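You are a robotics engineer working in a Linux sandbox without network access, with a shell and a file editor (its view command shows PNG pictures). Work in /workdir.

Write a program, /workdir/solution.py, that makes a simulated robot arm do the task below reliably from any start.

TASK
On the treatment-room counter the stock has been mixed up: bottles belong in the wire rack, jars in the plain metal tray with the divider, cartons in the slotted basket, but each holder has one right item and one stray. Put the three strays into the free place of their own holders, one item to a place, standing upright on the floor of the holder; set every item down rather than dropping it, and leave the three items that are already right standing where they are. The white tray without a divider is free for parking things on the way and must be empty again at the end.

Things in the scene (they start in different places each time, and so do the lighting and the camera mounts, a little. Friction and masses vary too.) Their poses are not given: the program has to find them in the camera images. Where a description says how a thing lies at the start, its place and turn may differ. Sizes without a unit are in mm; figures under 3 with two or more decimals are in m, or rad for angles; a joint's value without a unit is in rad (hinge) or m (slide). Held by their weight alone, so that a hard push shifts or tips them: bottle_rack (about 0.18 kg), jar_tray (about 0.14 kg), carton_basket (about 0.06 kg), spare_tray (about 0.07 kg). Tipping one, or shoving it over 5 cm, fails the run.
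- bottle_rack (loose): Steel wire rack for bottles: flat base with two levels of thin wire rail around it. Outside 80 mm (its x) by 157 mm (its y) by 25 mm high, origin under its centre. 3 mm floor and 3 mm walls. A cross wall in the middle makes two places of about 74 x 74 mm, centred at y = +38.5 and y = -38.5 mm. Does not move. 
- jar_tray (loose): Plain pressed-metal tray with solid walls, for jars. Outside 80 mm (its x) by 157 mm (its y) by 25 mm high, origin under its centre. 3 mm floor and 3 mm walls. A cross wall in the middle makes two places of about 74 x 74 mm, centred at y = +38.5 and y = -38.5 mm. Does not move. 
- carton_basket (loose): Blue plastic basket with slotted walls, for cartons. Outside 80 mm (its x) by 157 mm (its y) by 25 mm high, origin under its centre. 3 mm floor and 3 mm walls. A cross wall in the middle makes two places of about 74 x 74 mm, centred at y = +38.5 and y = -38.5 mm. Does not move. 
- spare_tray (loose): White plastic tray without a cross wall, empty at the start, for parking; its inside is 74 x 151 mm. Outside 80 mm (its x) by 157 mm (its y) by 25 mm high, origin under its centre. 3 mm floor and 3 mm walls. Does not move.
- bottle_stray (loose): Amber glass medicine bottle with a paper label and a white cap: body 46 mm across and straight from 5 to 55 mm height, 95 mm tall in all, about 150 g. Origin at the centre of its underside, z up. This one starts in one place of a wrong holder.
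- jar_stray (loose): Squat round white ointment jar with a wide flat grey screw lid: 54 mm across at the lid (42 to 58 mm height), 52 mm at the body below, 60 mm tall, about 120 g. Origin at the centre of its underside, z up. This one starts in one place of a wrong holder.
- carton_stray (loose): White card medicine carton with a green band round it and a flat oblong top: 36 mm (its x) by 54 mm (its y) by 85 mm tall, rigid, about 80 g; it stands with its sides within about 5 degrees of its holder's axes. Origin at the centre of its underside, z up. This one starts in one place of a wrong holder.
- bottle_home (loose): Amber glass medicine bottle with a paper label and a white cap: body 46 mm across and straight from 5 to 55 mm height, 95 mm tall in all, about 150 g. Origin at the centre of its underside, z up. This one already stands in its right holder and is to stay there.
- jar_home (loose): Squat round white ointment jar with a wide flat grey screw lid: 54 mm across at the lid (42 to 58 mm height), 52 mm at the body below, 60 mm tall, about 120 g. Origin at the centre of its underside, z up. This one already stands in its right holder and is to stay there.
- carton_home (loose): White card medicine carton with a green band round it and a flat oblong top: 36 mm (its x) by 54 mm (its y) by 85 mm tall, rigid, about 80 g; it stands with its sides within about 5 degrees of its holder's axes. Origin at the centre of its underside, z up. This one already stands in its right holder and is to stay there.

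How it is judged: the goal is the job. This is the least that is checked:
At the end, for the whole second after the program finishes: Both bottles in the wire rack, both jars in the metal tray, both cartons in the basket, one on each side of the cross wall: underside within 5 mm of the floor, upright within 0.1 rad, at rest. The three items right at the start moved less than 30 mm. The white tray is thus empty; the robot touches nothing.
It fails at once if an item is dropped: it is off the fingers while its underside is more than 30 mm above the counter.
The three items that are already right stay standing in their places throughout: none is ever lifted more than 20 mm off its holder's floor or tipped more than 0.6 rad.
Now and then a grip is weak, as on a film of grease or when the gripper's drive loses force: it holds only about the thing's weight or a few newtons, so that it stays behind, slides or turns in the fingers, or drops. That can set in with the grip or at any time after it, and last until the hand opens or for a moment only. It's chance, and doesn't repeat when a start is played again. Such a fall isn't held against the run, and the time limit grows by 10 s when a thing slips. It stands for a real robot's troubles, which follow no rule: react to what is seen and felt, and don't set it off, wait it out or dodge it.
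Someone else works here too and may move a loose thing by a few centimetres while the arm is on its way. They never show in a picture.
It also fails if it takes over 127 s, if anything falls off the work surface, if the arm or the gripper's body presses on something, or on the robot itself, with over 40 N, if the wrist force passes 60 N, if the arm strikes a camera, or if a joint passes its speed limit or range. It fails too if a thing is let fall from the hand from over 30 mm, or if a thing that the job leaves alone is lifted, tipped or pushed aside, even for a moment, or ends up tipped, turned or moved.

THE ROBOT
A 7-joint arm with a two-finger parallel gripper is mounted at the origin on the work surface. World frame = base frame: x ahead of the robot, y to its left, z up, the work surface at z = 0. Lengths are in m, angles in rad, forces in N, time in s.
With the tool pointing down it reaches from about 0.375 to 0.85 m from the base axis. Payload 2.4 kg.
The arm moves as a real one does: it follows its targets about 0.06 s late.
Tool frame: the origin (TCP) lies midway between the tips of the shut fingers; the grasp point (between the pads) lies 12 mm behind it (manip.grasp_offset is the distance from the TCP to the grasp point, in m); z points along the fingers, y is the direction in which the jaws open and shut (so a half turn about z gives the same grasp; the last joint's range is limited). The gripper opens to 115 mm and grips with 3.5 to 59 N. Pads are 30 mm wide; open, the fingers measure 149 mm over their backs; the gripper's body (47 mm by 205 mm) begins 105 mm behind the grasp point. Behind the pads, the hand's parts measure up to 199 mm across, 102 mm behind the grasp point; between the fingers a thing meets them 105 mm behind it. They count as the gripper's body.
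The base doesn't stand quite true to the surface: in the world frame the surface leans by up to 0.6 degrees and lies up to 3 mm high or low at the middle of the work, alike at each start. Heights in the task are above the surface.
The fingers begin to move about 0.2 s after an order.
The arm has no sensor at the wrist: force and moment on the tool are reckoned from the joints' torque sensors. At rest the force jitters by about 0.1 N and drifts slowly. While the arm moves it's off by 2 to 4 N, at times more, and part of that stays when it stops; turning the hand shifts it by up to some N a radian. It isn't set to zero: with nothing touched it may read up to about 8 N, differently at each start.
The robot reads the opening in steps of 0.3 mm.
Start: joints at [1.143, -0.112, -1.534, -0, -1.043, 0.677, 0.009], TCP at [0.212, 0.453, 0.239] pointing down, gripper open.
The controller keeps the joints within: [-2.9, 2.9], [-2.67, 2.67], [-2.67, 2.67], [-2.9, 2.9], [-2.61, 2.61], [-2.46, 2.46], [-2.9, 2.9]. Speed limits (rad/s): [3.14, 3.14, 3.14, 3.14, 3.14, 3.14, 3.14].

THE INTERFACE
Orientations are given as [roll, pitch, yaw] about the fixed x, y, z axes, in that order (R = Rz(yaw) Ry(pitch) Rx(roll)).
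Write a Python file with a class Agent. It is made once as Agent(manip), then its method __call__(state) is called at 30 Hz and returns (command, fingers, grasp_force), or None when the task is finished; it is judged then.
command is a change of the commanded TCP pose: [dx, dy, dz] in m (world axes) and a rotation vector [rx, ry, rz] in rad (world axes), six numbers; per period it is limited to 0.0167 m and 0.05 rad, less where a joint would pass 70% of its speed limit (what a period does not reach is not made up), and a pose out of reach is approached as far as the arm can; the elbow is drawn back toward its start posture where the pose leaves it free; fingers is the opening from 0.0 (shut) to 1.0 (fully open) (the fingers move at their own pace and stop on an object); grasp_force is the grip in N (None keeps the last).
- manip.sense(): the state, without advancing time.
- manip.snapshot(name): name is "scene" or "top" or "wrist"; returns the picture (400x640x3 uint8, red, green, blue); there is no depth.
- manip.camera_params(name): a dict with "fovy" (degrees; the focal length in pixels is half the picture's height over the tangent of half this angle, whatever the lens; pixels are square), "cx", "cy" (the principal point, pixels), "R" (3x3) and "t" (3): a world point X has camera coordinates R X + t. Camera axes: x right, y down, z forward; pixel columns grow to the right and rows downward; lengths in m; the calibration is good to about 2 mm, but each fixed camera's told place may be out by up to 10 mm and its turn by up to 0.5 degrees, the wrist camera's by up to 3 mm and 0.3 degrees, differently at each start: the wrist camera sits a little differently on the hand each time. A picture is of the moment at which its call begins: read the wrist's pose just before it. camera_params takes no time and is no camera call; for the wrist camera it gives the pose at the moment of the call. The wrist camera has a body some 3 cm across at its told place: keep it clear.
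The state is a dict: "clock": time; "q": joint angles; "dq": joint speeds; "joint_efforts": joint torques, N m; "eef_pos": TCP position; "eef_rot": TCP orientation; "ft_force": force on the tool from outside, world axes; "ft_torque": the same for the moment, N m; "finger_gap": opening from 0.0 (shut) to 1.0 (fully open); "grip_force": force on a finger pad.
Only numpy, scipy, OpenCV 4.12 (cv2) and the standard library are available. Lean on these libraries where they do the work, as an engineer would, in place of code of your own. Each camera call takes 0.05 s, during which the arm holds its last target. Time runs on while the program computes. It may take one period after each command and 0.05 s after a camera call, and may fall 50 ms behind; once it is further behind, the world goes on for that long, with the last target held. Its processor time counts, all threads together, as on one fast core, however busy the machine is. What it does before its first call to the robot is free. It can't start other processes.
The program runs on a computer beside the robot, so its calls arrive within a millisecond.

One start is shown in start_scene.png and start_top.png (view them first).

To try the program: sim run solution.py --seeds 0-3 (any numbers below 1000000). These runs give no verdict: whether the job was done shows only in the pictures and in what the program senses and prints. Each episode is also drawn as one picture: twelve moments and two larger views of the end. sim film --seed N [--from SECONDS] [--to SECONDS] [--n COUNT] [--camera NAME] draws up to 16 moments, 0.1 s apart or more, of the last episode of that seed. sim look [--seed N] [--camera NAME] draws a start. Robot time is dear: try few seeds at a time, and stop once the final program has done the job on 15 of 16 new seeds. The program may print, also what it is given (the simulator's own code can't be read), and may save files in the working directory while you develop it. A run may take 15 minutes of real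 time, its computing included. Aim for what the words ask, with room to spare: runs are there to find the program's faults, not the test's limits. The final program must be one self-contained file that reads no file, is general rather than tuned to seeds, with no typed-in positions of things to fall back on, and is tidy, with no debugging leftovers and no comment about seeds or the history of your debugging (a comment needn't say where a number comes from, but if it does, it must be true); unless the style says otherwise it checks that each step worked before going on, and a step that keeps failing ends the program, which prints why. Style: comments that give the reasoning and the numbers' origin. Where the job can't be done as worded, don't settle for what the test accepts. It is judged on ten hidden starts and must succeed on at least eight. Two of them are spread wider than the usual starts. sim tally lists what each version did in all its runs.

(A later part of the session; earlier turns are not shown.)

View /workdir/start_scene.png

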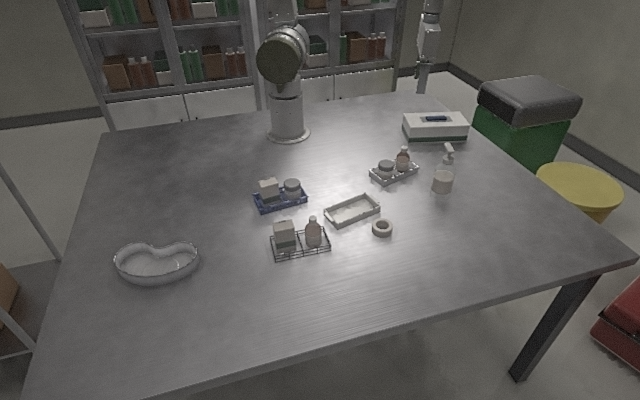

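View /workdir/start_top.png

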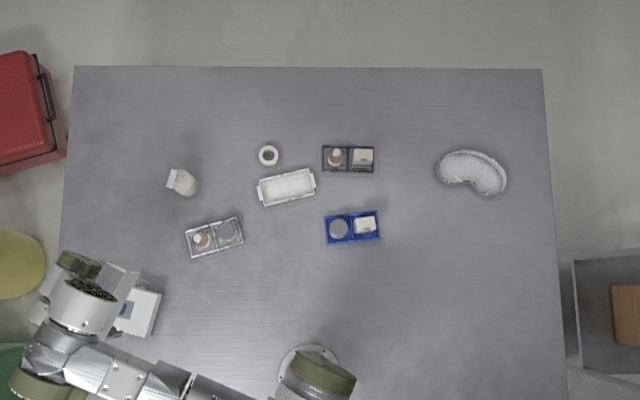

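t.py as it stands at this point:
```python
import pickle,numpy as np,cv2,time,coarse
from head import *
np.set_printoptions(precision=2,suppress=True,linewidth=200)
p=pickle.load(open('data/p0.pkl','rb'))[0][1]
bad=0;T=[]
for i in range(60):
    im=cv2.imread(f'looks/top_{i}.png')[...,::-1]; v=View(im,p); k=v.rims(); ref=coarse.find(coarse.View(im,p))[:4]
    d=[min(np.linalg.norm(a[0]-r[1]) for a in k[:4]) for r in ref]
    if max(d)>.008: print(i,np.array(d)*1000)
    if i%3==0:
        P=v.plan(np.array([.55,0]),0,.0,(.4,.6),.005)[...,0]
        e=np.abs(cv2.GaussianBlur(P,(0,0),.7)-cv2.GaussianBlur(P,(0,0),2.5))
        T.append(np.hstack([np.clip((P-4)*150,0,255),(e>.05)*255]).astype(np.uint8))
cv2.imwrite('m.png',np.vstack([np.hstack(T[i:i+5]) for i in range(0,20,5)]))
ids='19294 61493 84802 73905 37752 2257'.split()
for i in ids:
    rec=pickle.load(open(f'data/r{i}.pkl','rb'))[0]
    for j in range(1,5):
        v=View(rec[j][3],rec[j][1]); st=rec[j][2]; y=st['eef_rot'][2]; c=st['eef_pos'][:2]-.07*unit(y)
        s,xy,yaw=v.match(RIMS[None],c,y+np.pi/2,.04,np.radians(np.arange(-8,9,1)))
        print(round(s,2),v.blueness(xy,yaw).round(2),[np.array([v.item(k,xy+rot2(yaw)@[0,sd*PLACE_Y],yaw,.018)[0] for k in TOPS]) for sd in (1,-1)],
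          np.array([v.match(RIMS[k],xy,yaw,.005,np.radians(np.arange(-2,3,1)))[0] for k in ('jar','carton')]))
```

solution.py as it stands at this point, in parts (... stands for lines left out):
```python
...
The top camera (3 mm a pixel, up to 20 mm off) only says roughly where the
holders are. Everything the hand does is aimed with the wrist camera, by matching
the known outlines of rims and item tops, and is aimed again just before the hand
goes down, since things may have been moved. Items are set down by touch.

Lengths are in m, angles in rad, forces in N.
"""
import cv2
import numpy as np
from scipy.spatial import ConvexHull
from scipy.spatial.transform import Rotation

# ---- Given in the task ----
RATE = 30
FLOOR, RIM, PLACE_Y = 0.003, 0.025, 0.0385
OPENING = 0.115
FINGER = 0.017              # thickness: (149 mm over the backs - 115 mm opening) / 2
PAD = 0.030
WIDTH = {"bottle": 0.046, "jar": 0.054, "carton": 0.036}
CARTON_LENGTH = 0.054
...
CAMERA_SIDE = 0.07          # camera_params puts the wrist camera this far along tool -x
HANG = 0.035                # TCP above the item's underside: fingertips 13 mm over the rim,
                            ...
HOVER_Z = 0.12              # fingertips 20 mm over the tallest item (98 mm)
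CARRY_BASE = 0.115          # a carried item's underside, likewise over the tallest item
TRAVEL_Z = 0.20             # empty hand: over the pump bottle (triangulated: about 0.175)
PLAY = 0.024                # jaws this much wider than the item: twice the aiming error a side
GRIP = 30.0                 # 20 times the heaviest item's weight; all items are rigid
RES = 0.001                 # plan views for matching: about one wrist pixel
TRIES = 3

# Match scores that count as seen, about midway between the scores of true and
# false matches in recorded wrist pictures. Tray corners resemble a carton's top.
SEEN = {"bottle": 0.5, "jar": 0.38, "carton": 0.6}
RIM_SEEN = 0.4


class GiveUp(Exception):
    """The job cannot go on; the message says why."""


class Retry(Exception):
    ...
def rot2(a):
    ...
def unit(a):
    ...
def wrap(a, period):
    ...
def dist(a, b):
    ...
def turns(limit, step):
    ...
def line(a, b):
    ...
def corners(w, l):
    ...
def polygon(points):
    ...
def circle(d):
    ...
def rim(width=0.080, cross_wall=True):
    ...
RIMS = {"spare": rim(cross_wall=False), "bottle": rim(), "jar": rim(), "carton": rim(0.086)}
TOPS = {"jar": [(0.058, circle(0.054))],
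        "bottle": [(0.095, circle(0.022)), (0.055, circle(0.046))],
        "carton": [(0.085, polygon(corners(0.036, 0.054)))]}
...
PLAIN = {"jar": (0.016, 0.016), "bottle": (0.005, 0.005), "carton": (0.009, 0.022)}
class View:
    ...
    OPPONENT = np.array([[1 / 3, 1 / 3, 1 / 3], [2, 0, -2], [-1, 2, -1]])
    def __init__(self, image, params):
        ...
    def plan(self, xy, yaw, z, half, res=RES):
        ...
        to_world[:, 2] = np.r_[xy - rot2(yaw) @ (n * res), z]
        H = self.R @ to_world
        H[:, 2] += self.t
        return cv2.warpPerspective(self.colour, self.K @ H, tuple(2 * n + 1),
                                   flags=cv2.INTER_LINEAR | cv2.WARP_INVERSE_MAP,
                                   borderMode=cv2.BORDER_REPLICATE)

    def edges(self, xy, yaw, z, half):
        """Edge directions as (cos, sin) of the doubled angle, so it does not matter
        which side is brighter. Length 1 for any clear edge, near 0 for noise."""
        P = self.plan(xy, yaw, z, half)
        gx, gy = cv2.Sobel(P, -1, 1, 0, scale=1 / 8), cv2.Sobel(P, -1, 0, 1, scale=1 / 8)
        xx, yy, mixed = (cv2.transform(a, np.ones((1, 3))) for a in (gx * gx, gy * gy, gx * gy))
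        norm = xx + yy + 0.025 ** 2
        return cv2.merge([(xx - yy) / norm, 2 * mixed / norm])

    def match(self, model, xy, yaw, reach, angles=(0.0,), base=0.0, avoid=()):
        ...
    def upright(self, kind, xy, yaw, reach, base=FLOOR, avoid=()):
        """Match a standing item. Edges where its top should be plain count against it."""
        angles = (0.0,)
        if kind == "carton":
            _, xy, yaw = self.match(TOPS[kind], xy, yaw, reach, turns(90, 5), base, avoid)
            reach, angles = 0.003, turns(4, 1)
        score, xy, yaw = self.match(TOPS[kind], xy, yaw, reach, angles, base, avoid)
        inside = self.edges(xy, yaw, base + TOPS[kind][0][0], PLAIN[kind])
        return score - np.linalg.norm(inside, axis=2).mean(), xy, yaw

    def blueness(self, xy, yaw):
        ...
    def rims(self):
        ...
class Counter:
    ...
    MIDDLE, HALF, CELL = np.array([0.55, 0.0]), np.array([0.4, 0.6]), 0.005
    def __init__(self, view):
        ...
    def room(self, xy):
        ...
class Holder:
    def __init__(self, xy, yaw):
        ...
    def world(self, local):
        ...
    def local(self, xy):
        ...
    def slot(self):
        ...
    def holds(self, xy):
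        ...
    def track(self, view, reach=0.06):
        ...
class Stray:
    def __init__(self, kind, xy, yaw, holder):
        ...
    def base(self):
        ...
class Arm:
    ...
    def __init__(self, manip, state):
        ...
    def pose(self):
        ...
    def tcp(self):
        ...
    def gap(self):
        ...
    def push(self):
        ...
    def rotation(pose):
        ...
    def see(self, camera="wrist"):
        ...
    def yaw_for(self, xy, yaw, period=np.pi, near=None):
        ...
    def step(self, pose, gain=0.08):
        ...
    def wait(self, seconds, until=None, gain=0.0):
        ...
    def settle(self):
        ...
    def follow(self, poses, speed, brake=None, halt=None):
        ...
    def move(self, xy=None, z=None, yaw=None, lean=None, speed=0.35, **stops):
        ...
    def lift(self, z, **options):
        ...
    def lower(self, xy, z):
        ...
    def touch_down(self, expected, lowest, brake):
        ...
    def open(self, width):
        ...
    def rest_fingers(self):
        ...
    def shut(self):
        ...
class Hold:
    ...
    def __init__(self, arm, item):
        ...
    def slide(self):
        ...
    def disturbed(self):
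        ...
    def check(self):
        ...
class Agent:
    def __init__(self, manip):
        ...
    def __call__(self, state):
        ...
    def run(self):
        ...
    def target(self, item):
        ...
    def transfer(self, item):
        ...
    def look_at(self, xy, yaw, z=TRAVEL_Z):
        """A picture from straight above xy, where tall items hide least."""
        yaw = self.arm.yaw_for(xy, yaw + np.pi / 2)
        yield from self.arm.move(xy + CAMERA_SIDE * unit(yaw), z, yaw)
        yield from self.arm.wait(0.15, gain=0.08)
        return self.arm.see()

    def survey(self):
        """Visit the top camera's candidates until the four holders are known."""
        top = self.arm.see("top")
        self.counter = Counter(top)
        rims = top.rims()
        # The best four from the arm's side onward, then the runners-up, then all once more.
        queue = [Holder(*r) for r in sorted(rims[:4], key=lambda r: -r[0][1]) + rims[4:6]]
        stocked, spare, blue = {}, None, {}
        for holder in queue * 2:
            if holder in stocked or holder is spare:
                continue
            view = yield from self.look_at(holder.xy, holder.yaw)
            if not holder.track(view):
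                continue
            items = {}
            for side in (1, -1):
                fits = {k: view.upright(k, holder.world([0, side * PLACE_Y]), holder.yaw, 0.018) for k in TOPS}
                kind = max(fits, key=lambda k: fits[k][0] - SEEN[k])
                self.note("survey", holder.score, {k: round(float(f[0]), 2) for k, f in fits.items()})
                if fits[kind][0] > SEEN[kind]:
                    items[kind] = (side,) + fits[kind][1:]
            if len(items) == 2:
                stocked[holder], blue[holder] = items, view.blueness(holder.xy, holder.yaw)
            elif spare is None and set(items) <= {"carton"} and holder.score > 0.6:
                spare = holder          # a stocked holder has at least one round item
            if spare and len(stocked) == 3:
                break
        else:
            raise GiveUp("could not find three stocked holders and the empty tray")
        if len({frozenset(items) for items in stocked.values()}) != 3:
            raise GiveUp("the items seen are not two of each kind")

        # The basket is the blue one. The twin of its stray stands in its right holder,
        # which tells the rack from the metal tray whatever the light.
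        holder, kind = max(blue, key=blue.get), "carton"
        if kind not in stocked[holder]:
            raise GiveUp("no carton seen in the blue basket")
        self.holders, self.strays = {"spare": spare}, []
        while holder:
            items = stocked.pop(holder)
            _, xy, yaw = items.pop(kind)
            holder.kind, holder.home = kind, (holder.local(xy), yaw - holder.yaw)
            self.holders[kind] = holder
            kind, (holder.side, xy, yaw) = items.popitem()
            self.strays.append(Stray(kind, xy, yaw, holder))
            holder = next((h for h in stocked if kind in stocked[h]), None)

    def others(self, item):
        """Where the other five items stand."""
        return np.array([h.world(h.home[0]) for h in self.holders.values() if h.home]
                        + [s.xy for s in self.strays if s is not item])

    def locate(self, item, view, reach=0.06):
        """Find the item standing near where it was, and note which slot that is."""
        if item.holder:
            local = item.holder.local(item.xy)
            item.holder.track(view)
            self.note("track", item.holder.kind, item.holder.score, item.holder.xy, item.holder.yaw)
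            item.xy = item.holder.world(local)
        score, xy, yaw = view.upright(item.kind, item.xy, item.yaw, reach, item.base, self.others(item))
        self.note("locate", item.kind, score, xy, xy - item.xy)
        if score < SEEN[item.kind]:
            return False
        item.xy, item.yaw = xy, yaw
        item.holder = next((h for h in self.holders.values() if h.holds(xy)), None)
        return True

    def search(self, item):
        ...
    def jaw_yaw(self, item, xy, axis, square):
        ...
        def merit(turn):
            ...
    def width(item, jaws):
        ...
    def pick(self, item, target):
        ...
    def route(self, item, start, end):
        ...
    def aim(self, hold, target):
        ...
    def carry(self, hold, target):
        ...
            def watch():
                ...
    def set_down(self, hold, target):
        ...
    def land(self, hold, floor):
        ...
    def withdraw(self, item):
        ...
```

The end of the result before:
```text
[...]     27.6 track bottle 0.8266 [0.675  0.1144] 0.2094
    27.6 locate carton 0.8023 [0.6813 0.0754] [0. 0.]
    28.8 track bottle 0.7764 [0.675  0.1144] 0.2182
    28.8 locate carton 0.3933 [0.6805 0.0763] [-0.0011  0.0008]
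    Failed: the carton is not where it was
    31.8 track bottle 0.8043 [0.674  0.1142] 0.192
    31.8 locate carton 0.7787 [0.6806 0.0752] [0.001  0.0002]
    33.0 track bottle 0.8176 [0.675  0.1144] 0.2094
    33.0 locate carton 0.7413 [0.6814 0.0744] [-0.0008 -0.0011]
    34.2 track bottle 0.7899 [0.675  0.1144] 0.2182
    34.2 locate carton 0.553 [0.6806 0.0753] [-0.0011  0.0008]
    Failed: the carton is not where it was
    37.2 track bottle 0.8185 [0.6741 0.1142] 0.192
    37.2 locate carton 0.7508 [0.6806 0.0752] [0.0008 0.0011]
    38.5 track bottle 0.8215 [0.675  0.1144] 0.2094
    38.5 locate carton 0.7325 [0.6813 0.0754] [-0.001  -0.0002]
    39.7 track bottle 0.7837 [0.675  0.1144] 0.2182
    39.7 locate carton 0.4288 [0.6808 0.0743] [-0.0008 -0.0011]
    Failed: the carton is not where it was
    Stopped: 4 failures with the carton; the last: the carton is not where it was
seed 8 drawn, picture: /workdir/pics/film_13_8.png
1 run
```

```bash
cd /workdir; cat > show.py <<'E'
import pickle,numpy as np,cv2,sys
rec,L=pickle.load(open(f'data/r{sys.argv[1]}.pkl','rb'))
a,b=float(sys.argv[2]),float(sys.argv[3]); T=[]
for r in rec:
    if a<=r[2]['clock']<=b:
        im=r[3][...,::-1].copy(); cv2.putText(im,'%.1f'%r[2]['clock'],(5,20),0,.7,(0,255,255),2); T.append(im)
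while len(T)%3: T.append(T[0]*0)
cv2.imwrite('m.png',np.vstack([np.hstack(T[i:i+3]) for i in range(0,len(T),3)]))
E
python3 show.py 78326 22 27
```

View /workdir/m.png

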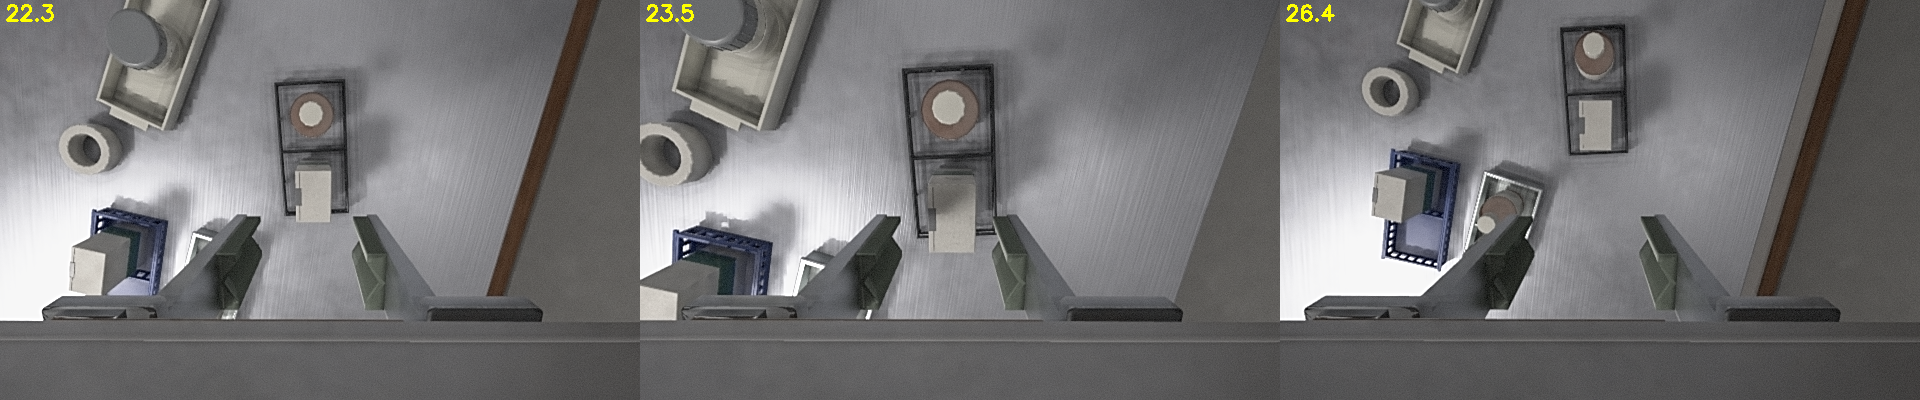

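```bash
cd /workdir; python3 - <<'E'
s=open('solution.py').read()
s=s.replace('def edges(self, xy, yaw, z, half):','def edges(self, xy, yaw, z, half, faint=0.025):').replace('xx + yy + 0.025 ** 2','xx + yy + faint ** 2')
s=s.replace('Length 1 for any clear edge, near 0 for noise."""','Length 1 for any clear edge, near 0 for a gradient\n        well under faint (a pixel\'s noise is about 0.01)."""')
s=s.replace('PLAIN[kind])','PLAIN[kind], faint=0.07)')
open('solution.py','w').write(s)
E
cat > t.py <<'E'
import pickle,numpy as np,cv2
from solution import *
np.set_printoptions(precision=2,suppress=True,linewidth=200)
ids='19294 61493 84802 73905 37752 2257'.split()
R=[pickle.load(open(f'old/r{i}.pkl','rb'))[0] for i in ids]
kinds=['jar','carton','bottle','jar']; true={k:[] for k in TOPS}; false={k:[] for k in TOPS}; empty=[]
for rec in R:
    for t,k in enumerate(kinds):
        b=5+7*t; st=rec[b+3][2]; xy=st['eef_pos'][:2]; yaw=st['eef_rot'][2]+np.pi/2
        for j in (b,b+1):
            v=View(rec[j][3],rec[j][1])
            for q in TOPS: (true if q==k else false)[q].append(v.upright(q,xy,yaw,.018)[0])
    for j in range(1,5):
        v=View(rec[j][3],rec[j][1]); st=rec[j][2]; y=st['eef_rot'][2]; c=st['eef_pos'][:2]-.07*unit(y)
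        s,xy,yaw=v.match(RIMS['spare'],c,y+np.pi/2,.04,turns(8,1))
        f=np.array([[v.upright(k,xy+rot2(yaw)@[0,sd*PLACE_Y],yaw,.018)[0] for k in TOPS] for sd in (1,-1)])
        if f[:,:2].max()<.4: empty.append(f.max(0))
for k in TOPS: print(k,np.sort(true[k])[:6],np.sort(false[k])[-6:])
print(np.array(empty))
rec=pickle.load(open('data/r78326.pkl','rb'))[0]
print([round(View(r[3],r[1]).upright('carton',np.array([.681,.075]),.2,.06)[0],2) for r in rec if r[2]['clock']>22])
E
python3 t.py
```

```text
jar [0.6  0.63 0.67 0.69 0.71 0.74] [0.37 0.38 0.39 0.4  0.41 0.41]
bottle [0.6  0.65 0.72 0.73 0.74 0.75] [0.35 0.36 0.36 0.37 0.39 0.39]
carton [0.72 0.77 0.78 0.8  0.81 0.82] [0.36 0.36 0.37 0.37 0.37 0.41]
[[0.31 0.23 0.47]
 [0.3  0.26 0.54]
 [0.36 0.23 0.57]
 [0.37 0.25 0.6 ]
 [0.31 0.25 0.58]
 [0.38 0.22 0.47]]
[np.float32(0.82), np.float32(0.59), np.float32(0.86), np.float32(0.87), np.float32(0.62), np.float32(0.85), np.float32(0.79), np.float32(0.72), np.float32(0.83), np.float32(0.79), np.float32(0.64)]
```

```bash
cd /workdir; python3 - <<'E'
s=open('solution.py').read()
s=s.replace('SEEN = {"bottle": 0.5, "jar": 0.38, "carton": 0.6}','SEEN = {"bottle": 0.5, "jar": 0.5, "carton": 0.62}')
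a=s.index('    def survey(self):'); b=s.index('    def others(self')
s=s[:a]+'''    def survey(self):
        """Visit the top camera's candidates and work out what stands where."""
        top = self.arm.see("top")
        self.counter = Counter(top)
        rims = top.rims()
        # The best four from the arm's side onward; the runners-up only if one was false.
        rims = sorted(rims[:4], key=lambda r: -r[0][1]) + rims[4:6]
        for z in (TRAVEL_Z, TRAVEL_Z + 0.03):       # a second round sees other glints
            fits, blue = {}, {}
            for holder in (Holder(*r) for r in rims if len(fits) < 4):
                view = yield from self.look_at(holder.xy, holder.yaw, z)
                if holder.track(view):
                    blue[holder] = view.blueness(holder.xy, holder.yaw)
                    fits[holder] = {(k, side): view.upright(k, holder.world([0, side * PLACE_Y]), holder.yaw, 0.018)
                                    for k in TOPS for side in (1, -1)}
                    self.note("survey", holder.score, {k: round(float(f[0]), 2) for k, f in fits[holder].items()})
            if len(fits) == 4 and self.take_stock(fits, blue):
                return
        raise GiveUp("could not make out three stocked holders and the empty tray")

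    def take_stock(self, fits, blue):
        """Name the holders and strays; False unless it adds up to two items of each kind."""
        def margin(holder, pair):
            return sum(fits[holder][k, side][0] - SEEN[k] for k, side in zip(pair, (1, -1)))
        pairs = {h: max(permutations(TOPS, 2), key=lambda pair: margin(h, pair)) for h in fits}
        spare = min(pairs, key=lambda h: margin(h, pairs[h]))
        del pairs[spare]
        holder, kind = max(pairs, key=blue.get), "carton"
        if (len({frozenset(p) for p in pairs.values()}) < 3 or kind not in pairs[holder]
                or min(margin(h, p) for h, p in pairs.items()) < 0):
            return False
        # The basket is the blue one. The twin of its stray stands in its right holder,
        # which tells the rack from the metal tray whatever the light.
        self.holders, self.strays = {"spare": spare}, []
        while holder:
            sides = dict(zip(pairs.pop(holder), (1, -1)))
            _, xy, yaw = fits[holder][kind, sides.pop(kind)]
            holder.kind, holder.home = kind, (holder.local(xy), yaw - holder.yaw)
            self.holders[kind] = holder
            kind, holder.side = sides.popitem()
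            self.strays.append(Stray(kind, *fits[holder][kind, holder.side][1:], holder))
            holder = next((h for h in pairs if kind in pairs[h]), None)
        return True

'''+s[b:]
s=s.replace('import cv2\n','from itertools import permutations\n\nimport cv2\n')
s=s.replace('''        if score < SEEN[item.kind]:
            return False''','''        # A best match just where the item was expected is no accident, and may be fainter.
        if score < SEEN[item.kind] * (0.7 if dist(xy, item.xy) < 0.006 else 1):
            return False''')
s=s.replace('RIM_SEEN = 0.4','RIM_SEEN = 0.45')
open('solution.py','w').write(s)
E
cat > inj.py <<'E'

def INJECT(s, st, r, S={"n": 0, "t": -9, "last": None, "done": set()}):
    # development only: open the jaws part-way through each kind's first carry
    p = s.arm.pose; g = s.arm.gap
    if s.arm.opening == 0 and p[2] > 0.145 and g > 0.03:
        if S["last"] is None: S["last"] = p[:2]
        k = "jar" if g > .05 else "bottle" if g > .04 else "carton"
        if k not in S["done"] and dist(p[:2], S["last"]) > DROP_AT[k] and st["clock"] > S["t"] + 3:
            S["done"].add(k); S["t"] = st["clock"]; S["g"] = g; print("INJECT", k, st["clock"], p)
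    else: S["last"] = None
    if st["clock"] < S["t"] + 0.17: return r[0], (S["g"] + 0.003) / OPENING, r[2]
    return r
DROP_AT = {"jar": 0.08, "carton": 0.08, "bottle": 0.08}
E
cat solution.py inj.py devtail.py > dev.py; sim run dev.py --seeds 8-10 | grep -v "track\|survey"
```

```text
seed 8: ran (19.57 s, 1.14 s of it while the program computed)
  peaks (forces smoothed over 0.04 s; joint_speed as a share of its limit): {'wrist_N': 3.03, 'joint_speed': 0.32}
  printed:
    id 78326
    8.0 locate jar 0.8159 [ 0.4486 -0.1195] [-0.0009  0.0011]
    9.1 locate jar 0.8388 [ 0.4475 -0.1214] [-0.0012 -0.0019]
    11.7 hold 0.0527 [ 0.    -0.003] 0.0354
    13.2 lifted 0.003 [0.69 0.7  0.6  0.39 0.36 0.34 0.35 0.34]
    INJECT jar 13.825 [ 0.5094 -0.0687  0.1504 -1.714   0.    ]
    Failed: the jar slipped out of the fingers
    18.1 locate jar 0.4856 [0.4149 0.0663] [-0.0978  0.1099]
    Stopped: the jar is not standing anywhere near
seed 9: ran (19.37 s, 1.13 s of it while the program computed)
  peaks (forces smoothed over 0.04 s; joint_speed as a share of its limit): {'wrist_N': 3.27, 'joint_speed': 0.43}
  printed:
    id 41224
    7.9 locate jar 0.8614 [ 0.4467 -0.1476] [-0.0031  0.0032]
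    9.0 locate jar 0.8737 [ 0.4473 -0.1474] [ 0.0064 -0.0242]
    11.5 hold 0.0527 [ 0.003 -0.001] 0.0354
    13.1 lifted 0.003 [0.57 0.64 0.63 0.5  0.47 0.44 0.42 0.42]
    INJECT jar 13.6167 [ 0.4183 -0.0695  0.1504 -1.2733  0.    ]
    Failed: the jar slipped out of the fingers
    17.9 locate jar 0.4238 [ 0.3266 -0.0049] [-0.086   0.0385]
    Stopped: the jar is not standing anywhere near
seed 10: ran (31.99 s, 1.74 s of it while the program computed)
  peaks (forces smoothed over 0.04 s; joint_speed as a share of its limit): {'wrist_N': 3.26, 'joint_speed': 0.35}
  printed:
    id 76061
    9.4 locate jar 0.8858 [0.666  0.1274] [-0.0041  0.    ]
    10.5 locate jar 0.8685 [0.667  0.1277] [0. 0.]
    13.1 hold 0.0527 [ 0.    -0.003] 0.0355
    14.6 lifted 0.0 [0.65 0.6  0.44 0.4  0.38 0.42 0.45 0.51]
    INJECT jar 15.1833 [ 0.6562  0.0462  0.1505 -1.3048  0.    ]
    Failed: the jar slipped out of the fingers
    19.1 locate jar 0.6609 [ 0.6498 -0.0111] [-0.0049 -0.0301]
    20.5 locate carton 0.8581 [ 0.4816 -0.1298] [0. 0.]
    21.6 locate carton 0.7123 [ 0.4818 -0.1288] [-0.0019 -0.0078]
    24.3 hold 0.0356 [0.011 0.006] 0.0355
    25.9 lifted 0.0 [0.44 0.4  0.24 0.15 0.13 0.02 0.09 0.13]
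    INJECT carton 26.4 [ 0.5141 -0.054   0.1505 -1.7203  0.    ]
    Failed: the carton slipped out of the fingers
    30.4 locate carton 0.4656 [0.5727 0.0501] [0.0482 0.0818]
    Stopped: the carton is not standing anywhere near
seed 8 drawn, picture: /workdir/pics/film_16_8.png
seed 9 drawn, picture: /workdir/pics/film_16_9.png
seed 10 drawn, picture: /workdir/pics/film_16_10.png
3 run
```

```bash
cd /workdir; python3 show.py 78326 17 40; cp m.png a.png; python3 show.py 41224 17 40; cp m.png b.png;  python3 show.py 76061 19 40; python3 -c "
import cv2,numpy as np
cv2.imwrite('m.png',np.vstack([cv2.imread(f) for f in('a.png','b.png','m.png')]))"; cat solution.py inj.py devtail.py > /dev/null; sim film --seed 9 --from 13.5 --to 15.2 --n 12 --camera wrist
```

View /workdir/m.png

```text
picture: /workdir/pics/part_1_9.png
```

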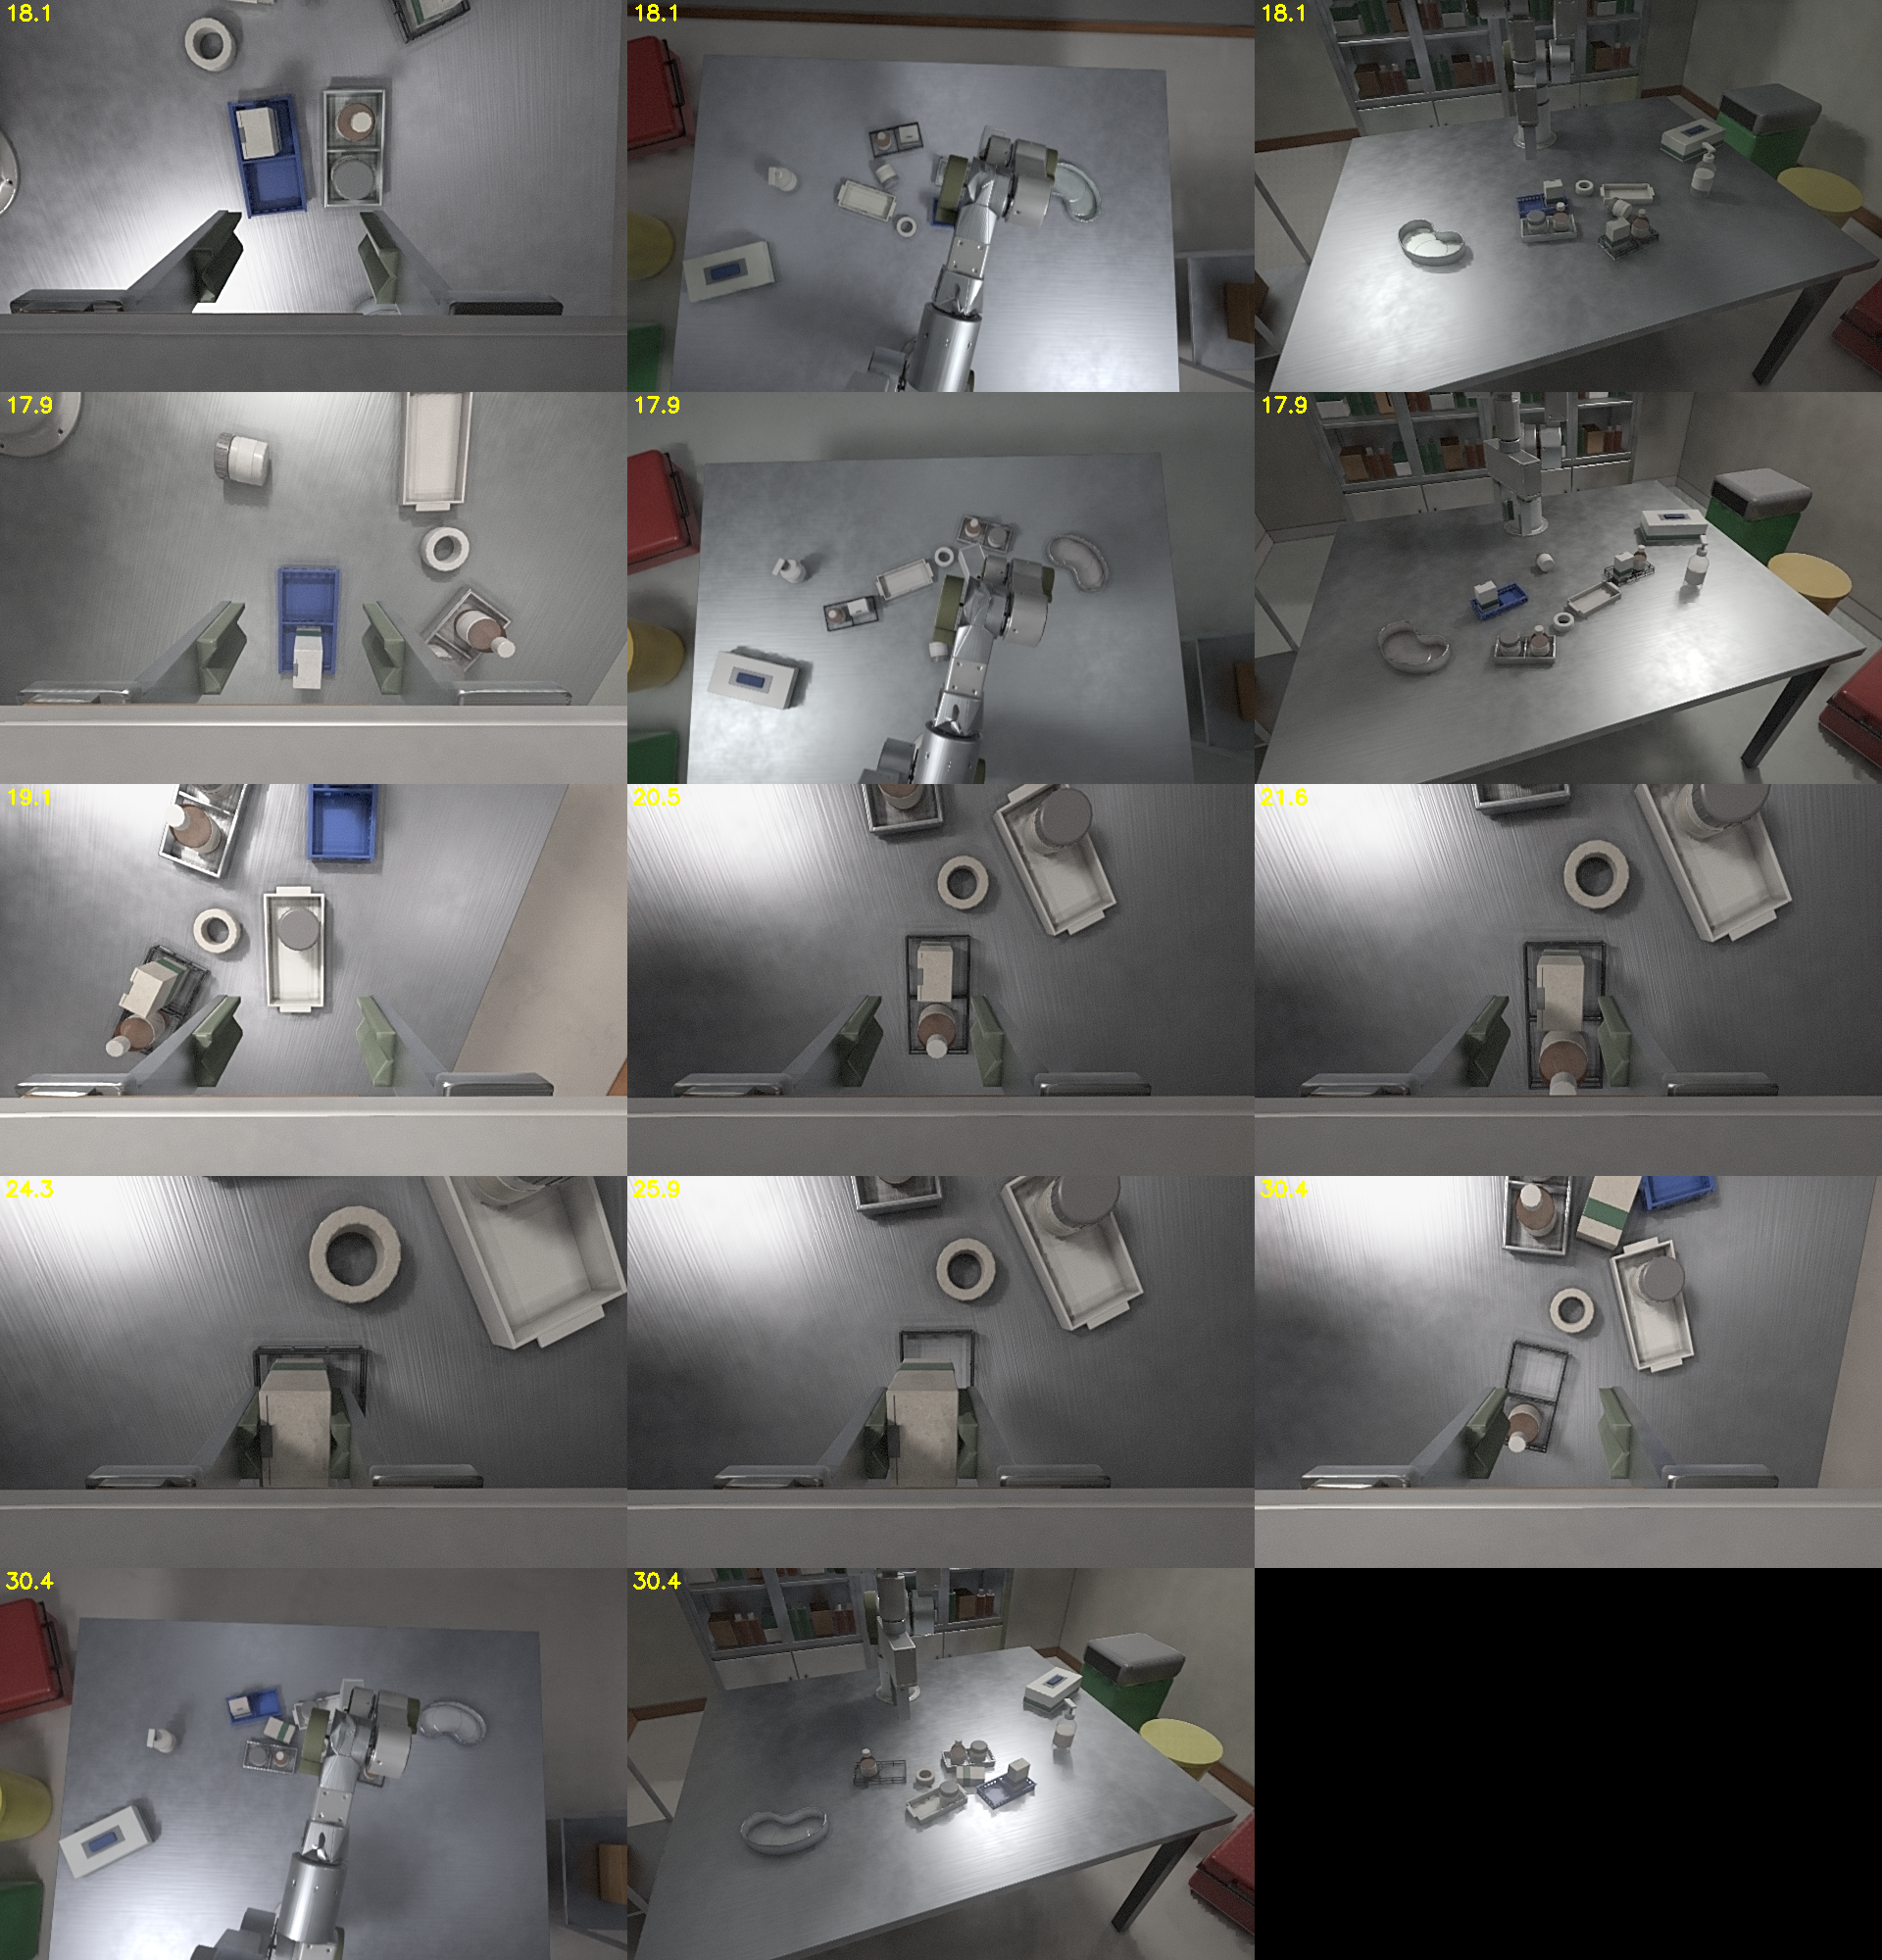

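```bash
cd /workdir; cat > t.py <<'E'
import pickle,numpy as np,cv2,glob
from solution import *
from scipy.optimize import least_squares
np.set_printoptions(precision=3,suppress=True,linewidth=200)
def rgb(v): v.colour=v.image[...,::-1].copy(); return v
def back(v,px,z):
    d=v.R.T@np.linalg.solve(v.K,[*px,1]); o=-v.R.T@v.t; return (o+d*(z-o[2])/d[2])[:2]
T=[]
r=[r for r in pickle.load(open('data/r76061.pkl','rb'))[0] if r[0]=='wrist'][-1]; v=rgb(View(r[3],r[1]))
T.append(v.plan(back(v,(360,32),.036),r[2]['eef_rot'][2]-.25,.036,(.06,.06),.00025))
r=[r for r in pickle.load(open('data/r41224.pkl','rb'))[0] if r[0]=='wrist'][-1]; v=rgb(View(r[3],r[1]))
T.append(v.plan(back(v,(247,70),.027),r[2]['eef_rot'][2]+1.57,.027,(.06,.06),.00025))
# vertical section through a standing bottle / carton seen from the scene camera
for f,j,px in (('data/s1.pkl',1,(257,221.5)),('data/s1.pkl',1,(287,219))):
    r=pickle.load(open(f,'rb'))[0][j]; v=View(r[3],r[1]); c=back(v,px,.098 if px[0]<260 else .088)
    U,Z=np.meshgrid(np.arange(-240,241)*.00025,.11-np.arange(481)*.00025); p=v.project if 0 else None
    X=np.stack([c[0]+0*U+(.018 if px[0]>260 else 0),c[1]+U,Z],-1); q=(X@v.R.T+v.t)@v.K.T; q=(q[...,:2]/q[...,2:]).astype(np.float32)
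    T.append(cv2.remap(r[3][...,::-1].copy(),q[...,0],q[...,1],cv2.INTER_CUBIC))
for t in T:
    for k in range(0,481,40): t[k,:12]=(0,255,255); t[:12,k]=(0,255,255)
cv2.imwrite('m.png',np.hstack(T))
L=np.vstack([pickle.load(open(f,'rb'))[1] for f in glob.glob('old/r*.pkl')])[::20]; q=L[:,12:19]
def fk(p,q):
    a1=q[:,1]; a2=a1-q[:,2]; a3=a2-q[:,4]; a4=a3+q[:,5]
    r=p[0]*np.sin(a1)+p[1]*np.sin(a2)+p[2]*np.sin(a3)+p[3]*np.sin(a4); z=p[4]+p[0]*np.cos(a1)+p[1]*np.cos(a2)+p[2]*np.cos(a3)+p[3]*np.cos(a4)
    return r,z,a4
s=least_squares(lambda p:np.r_[fk(p,q)[0]-np.hypot(L[:,1],L[:,2]),fk(p,q)[1]-L[:,3]],[.4,.3,.1,.3,.3]); print(s.x,np.abs(s.fun).max(),fk(s.x,q)[2].mean())
E
python3 t.py
```

View /workdir/m.png

```text
[0.324 0.457 0.134 0.369 0.322] 5.508849815674677e-05 3.141511087622447
```

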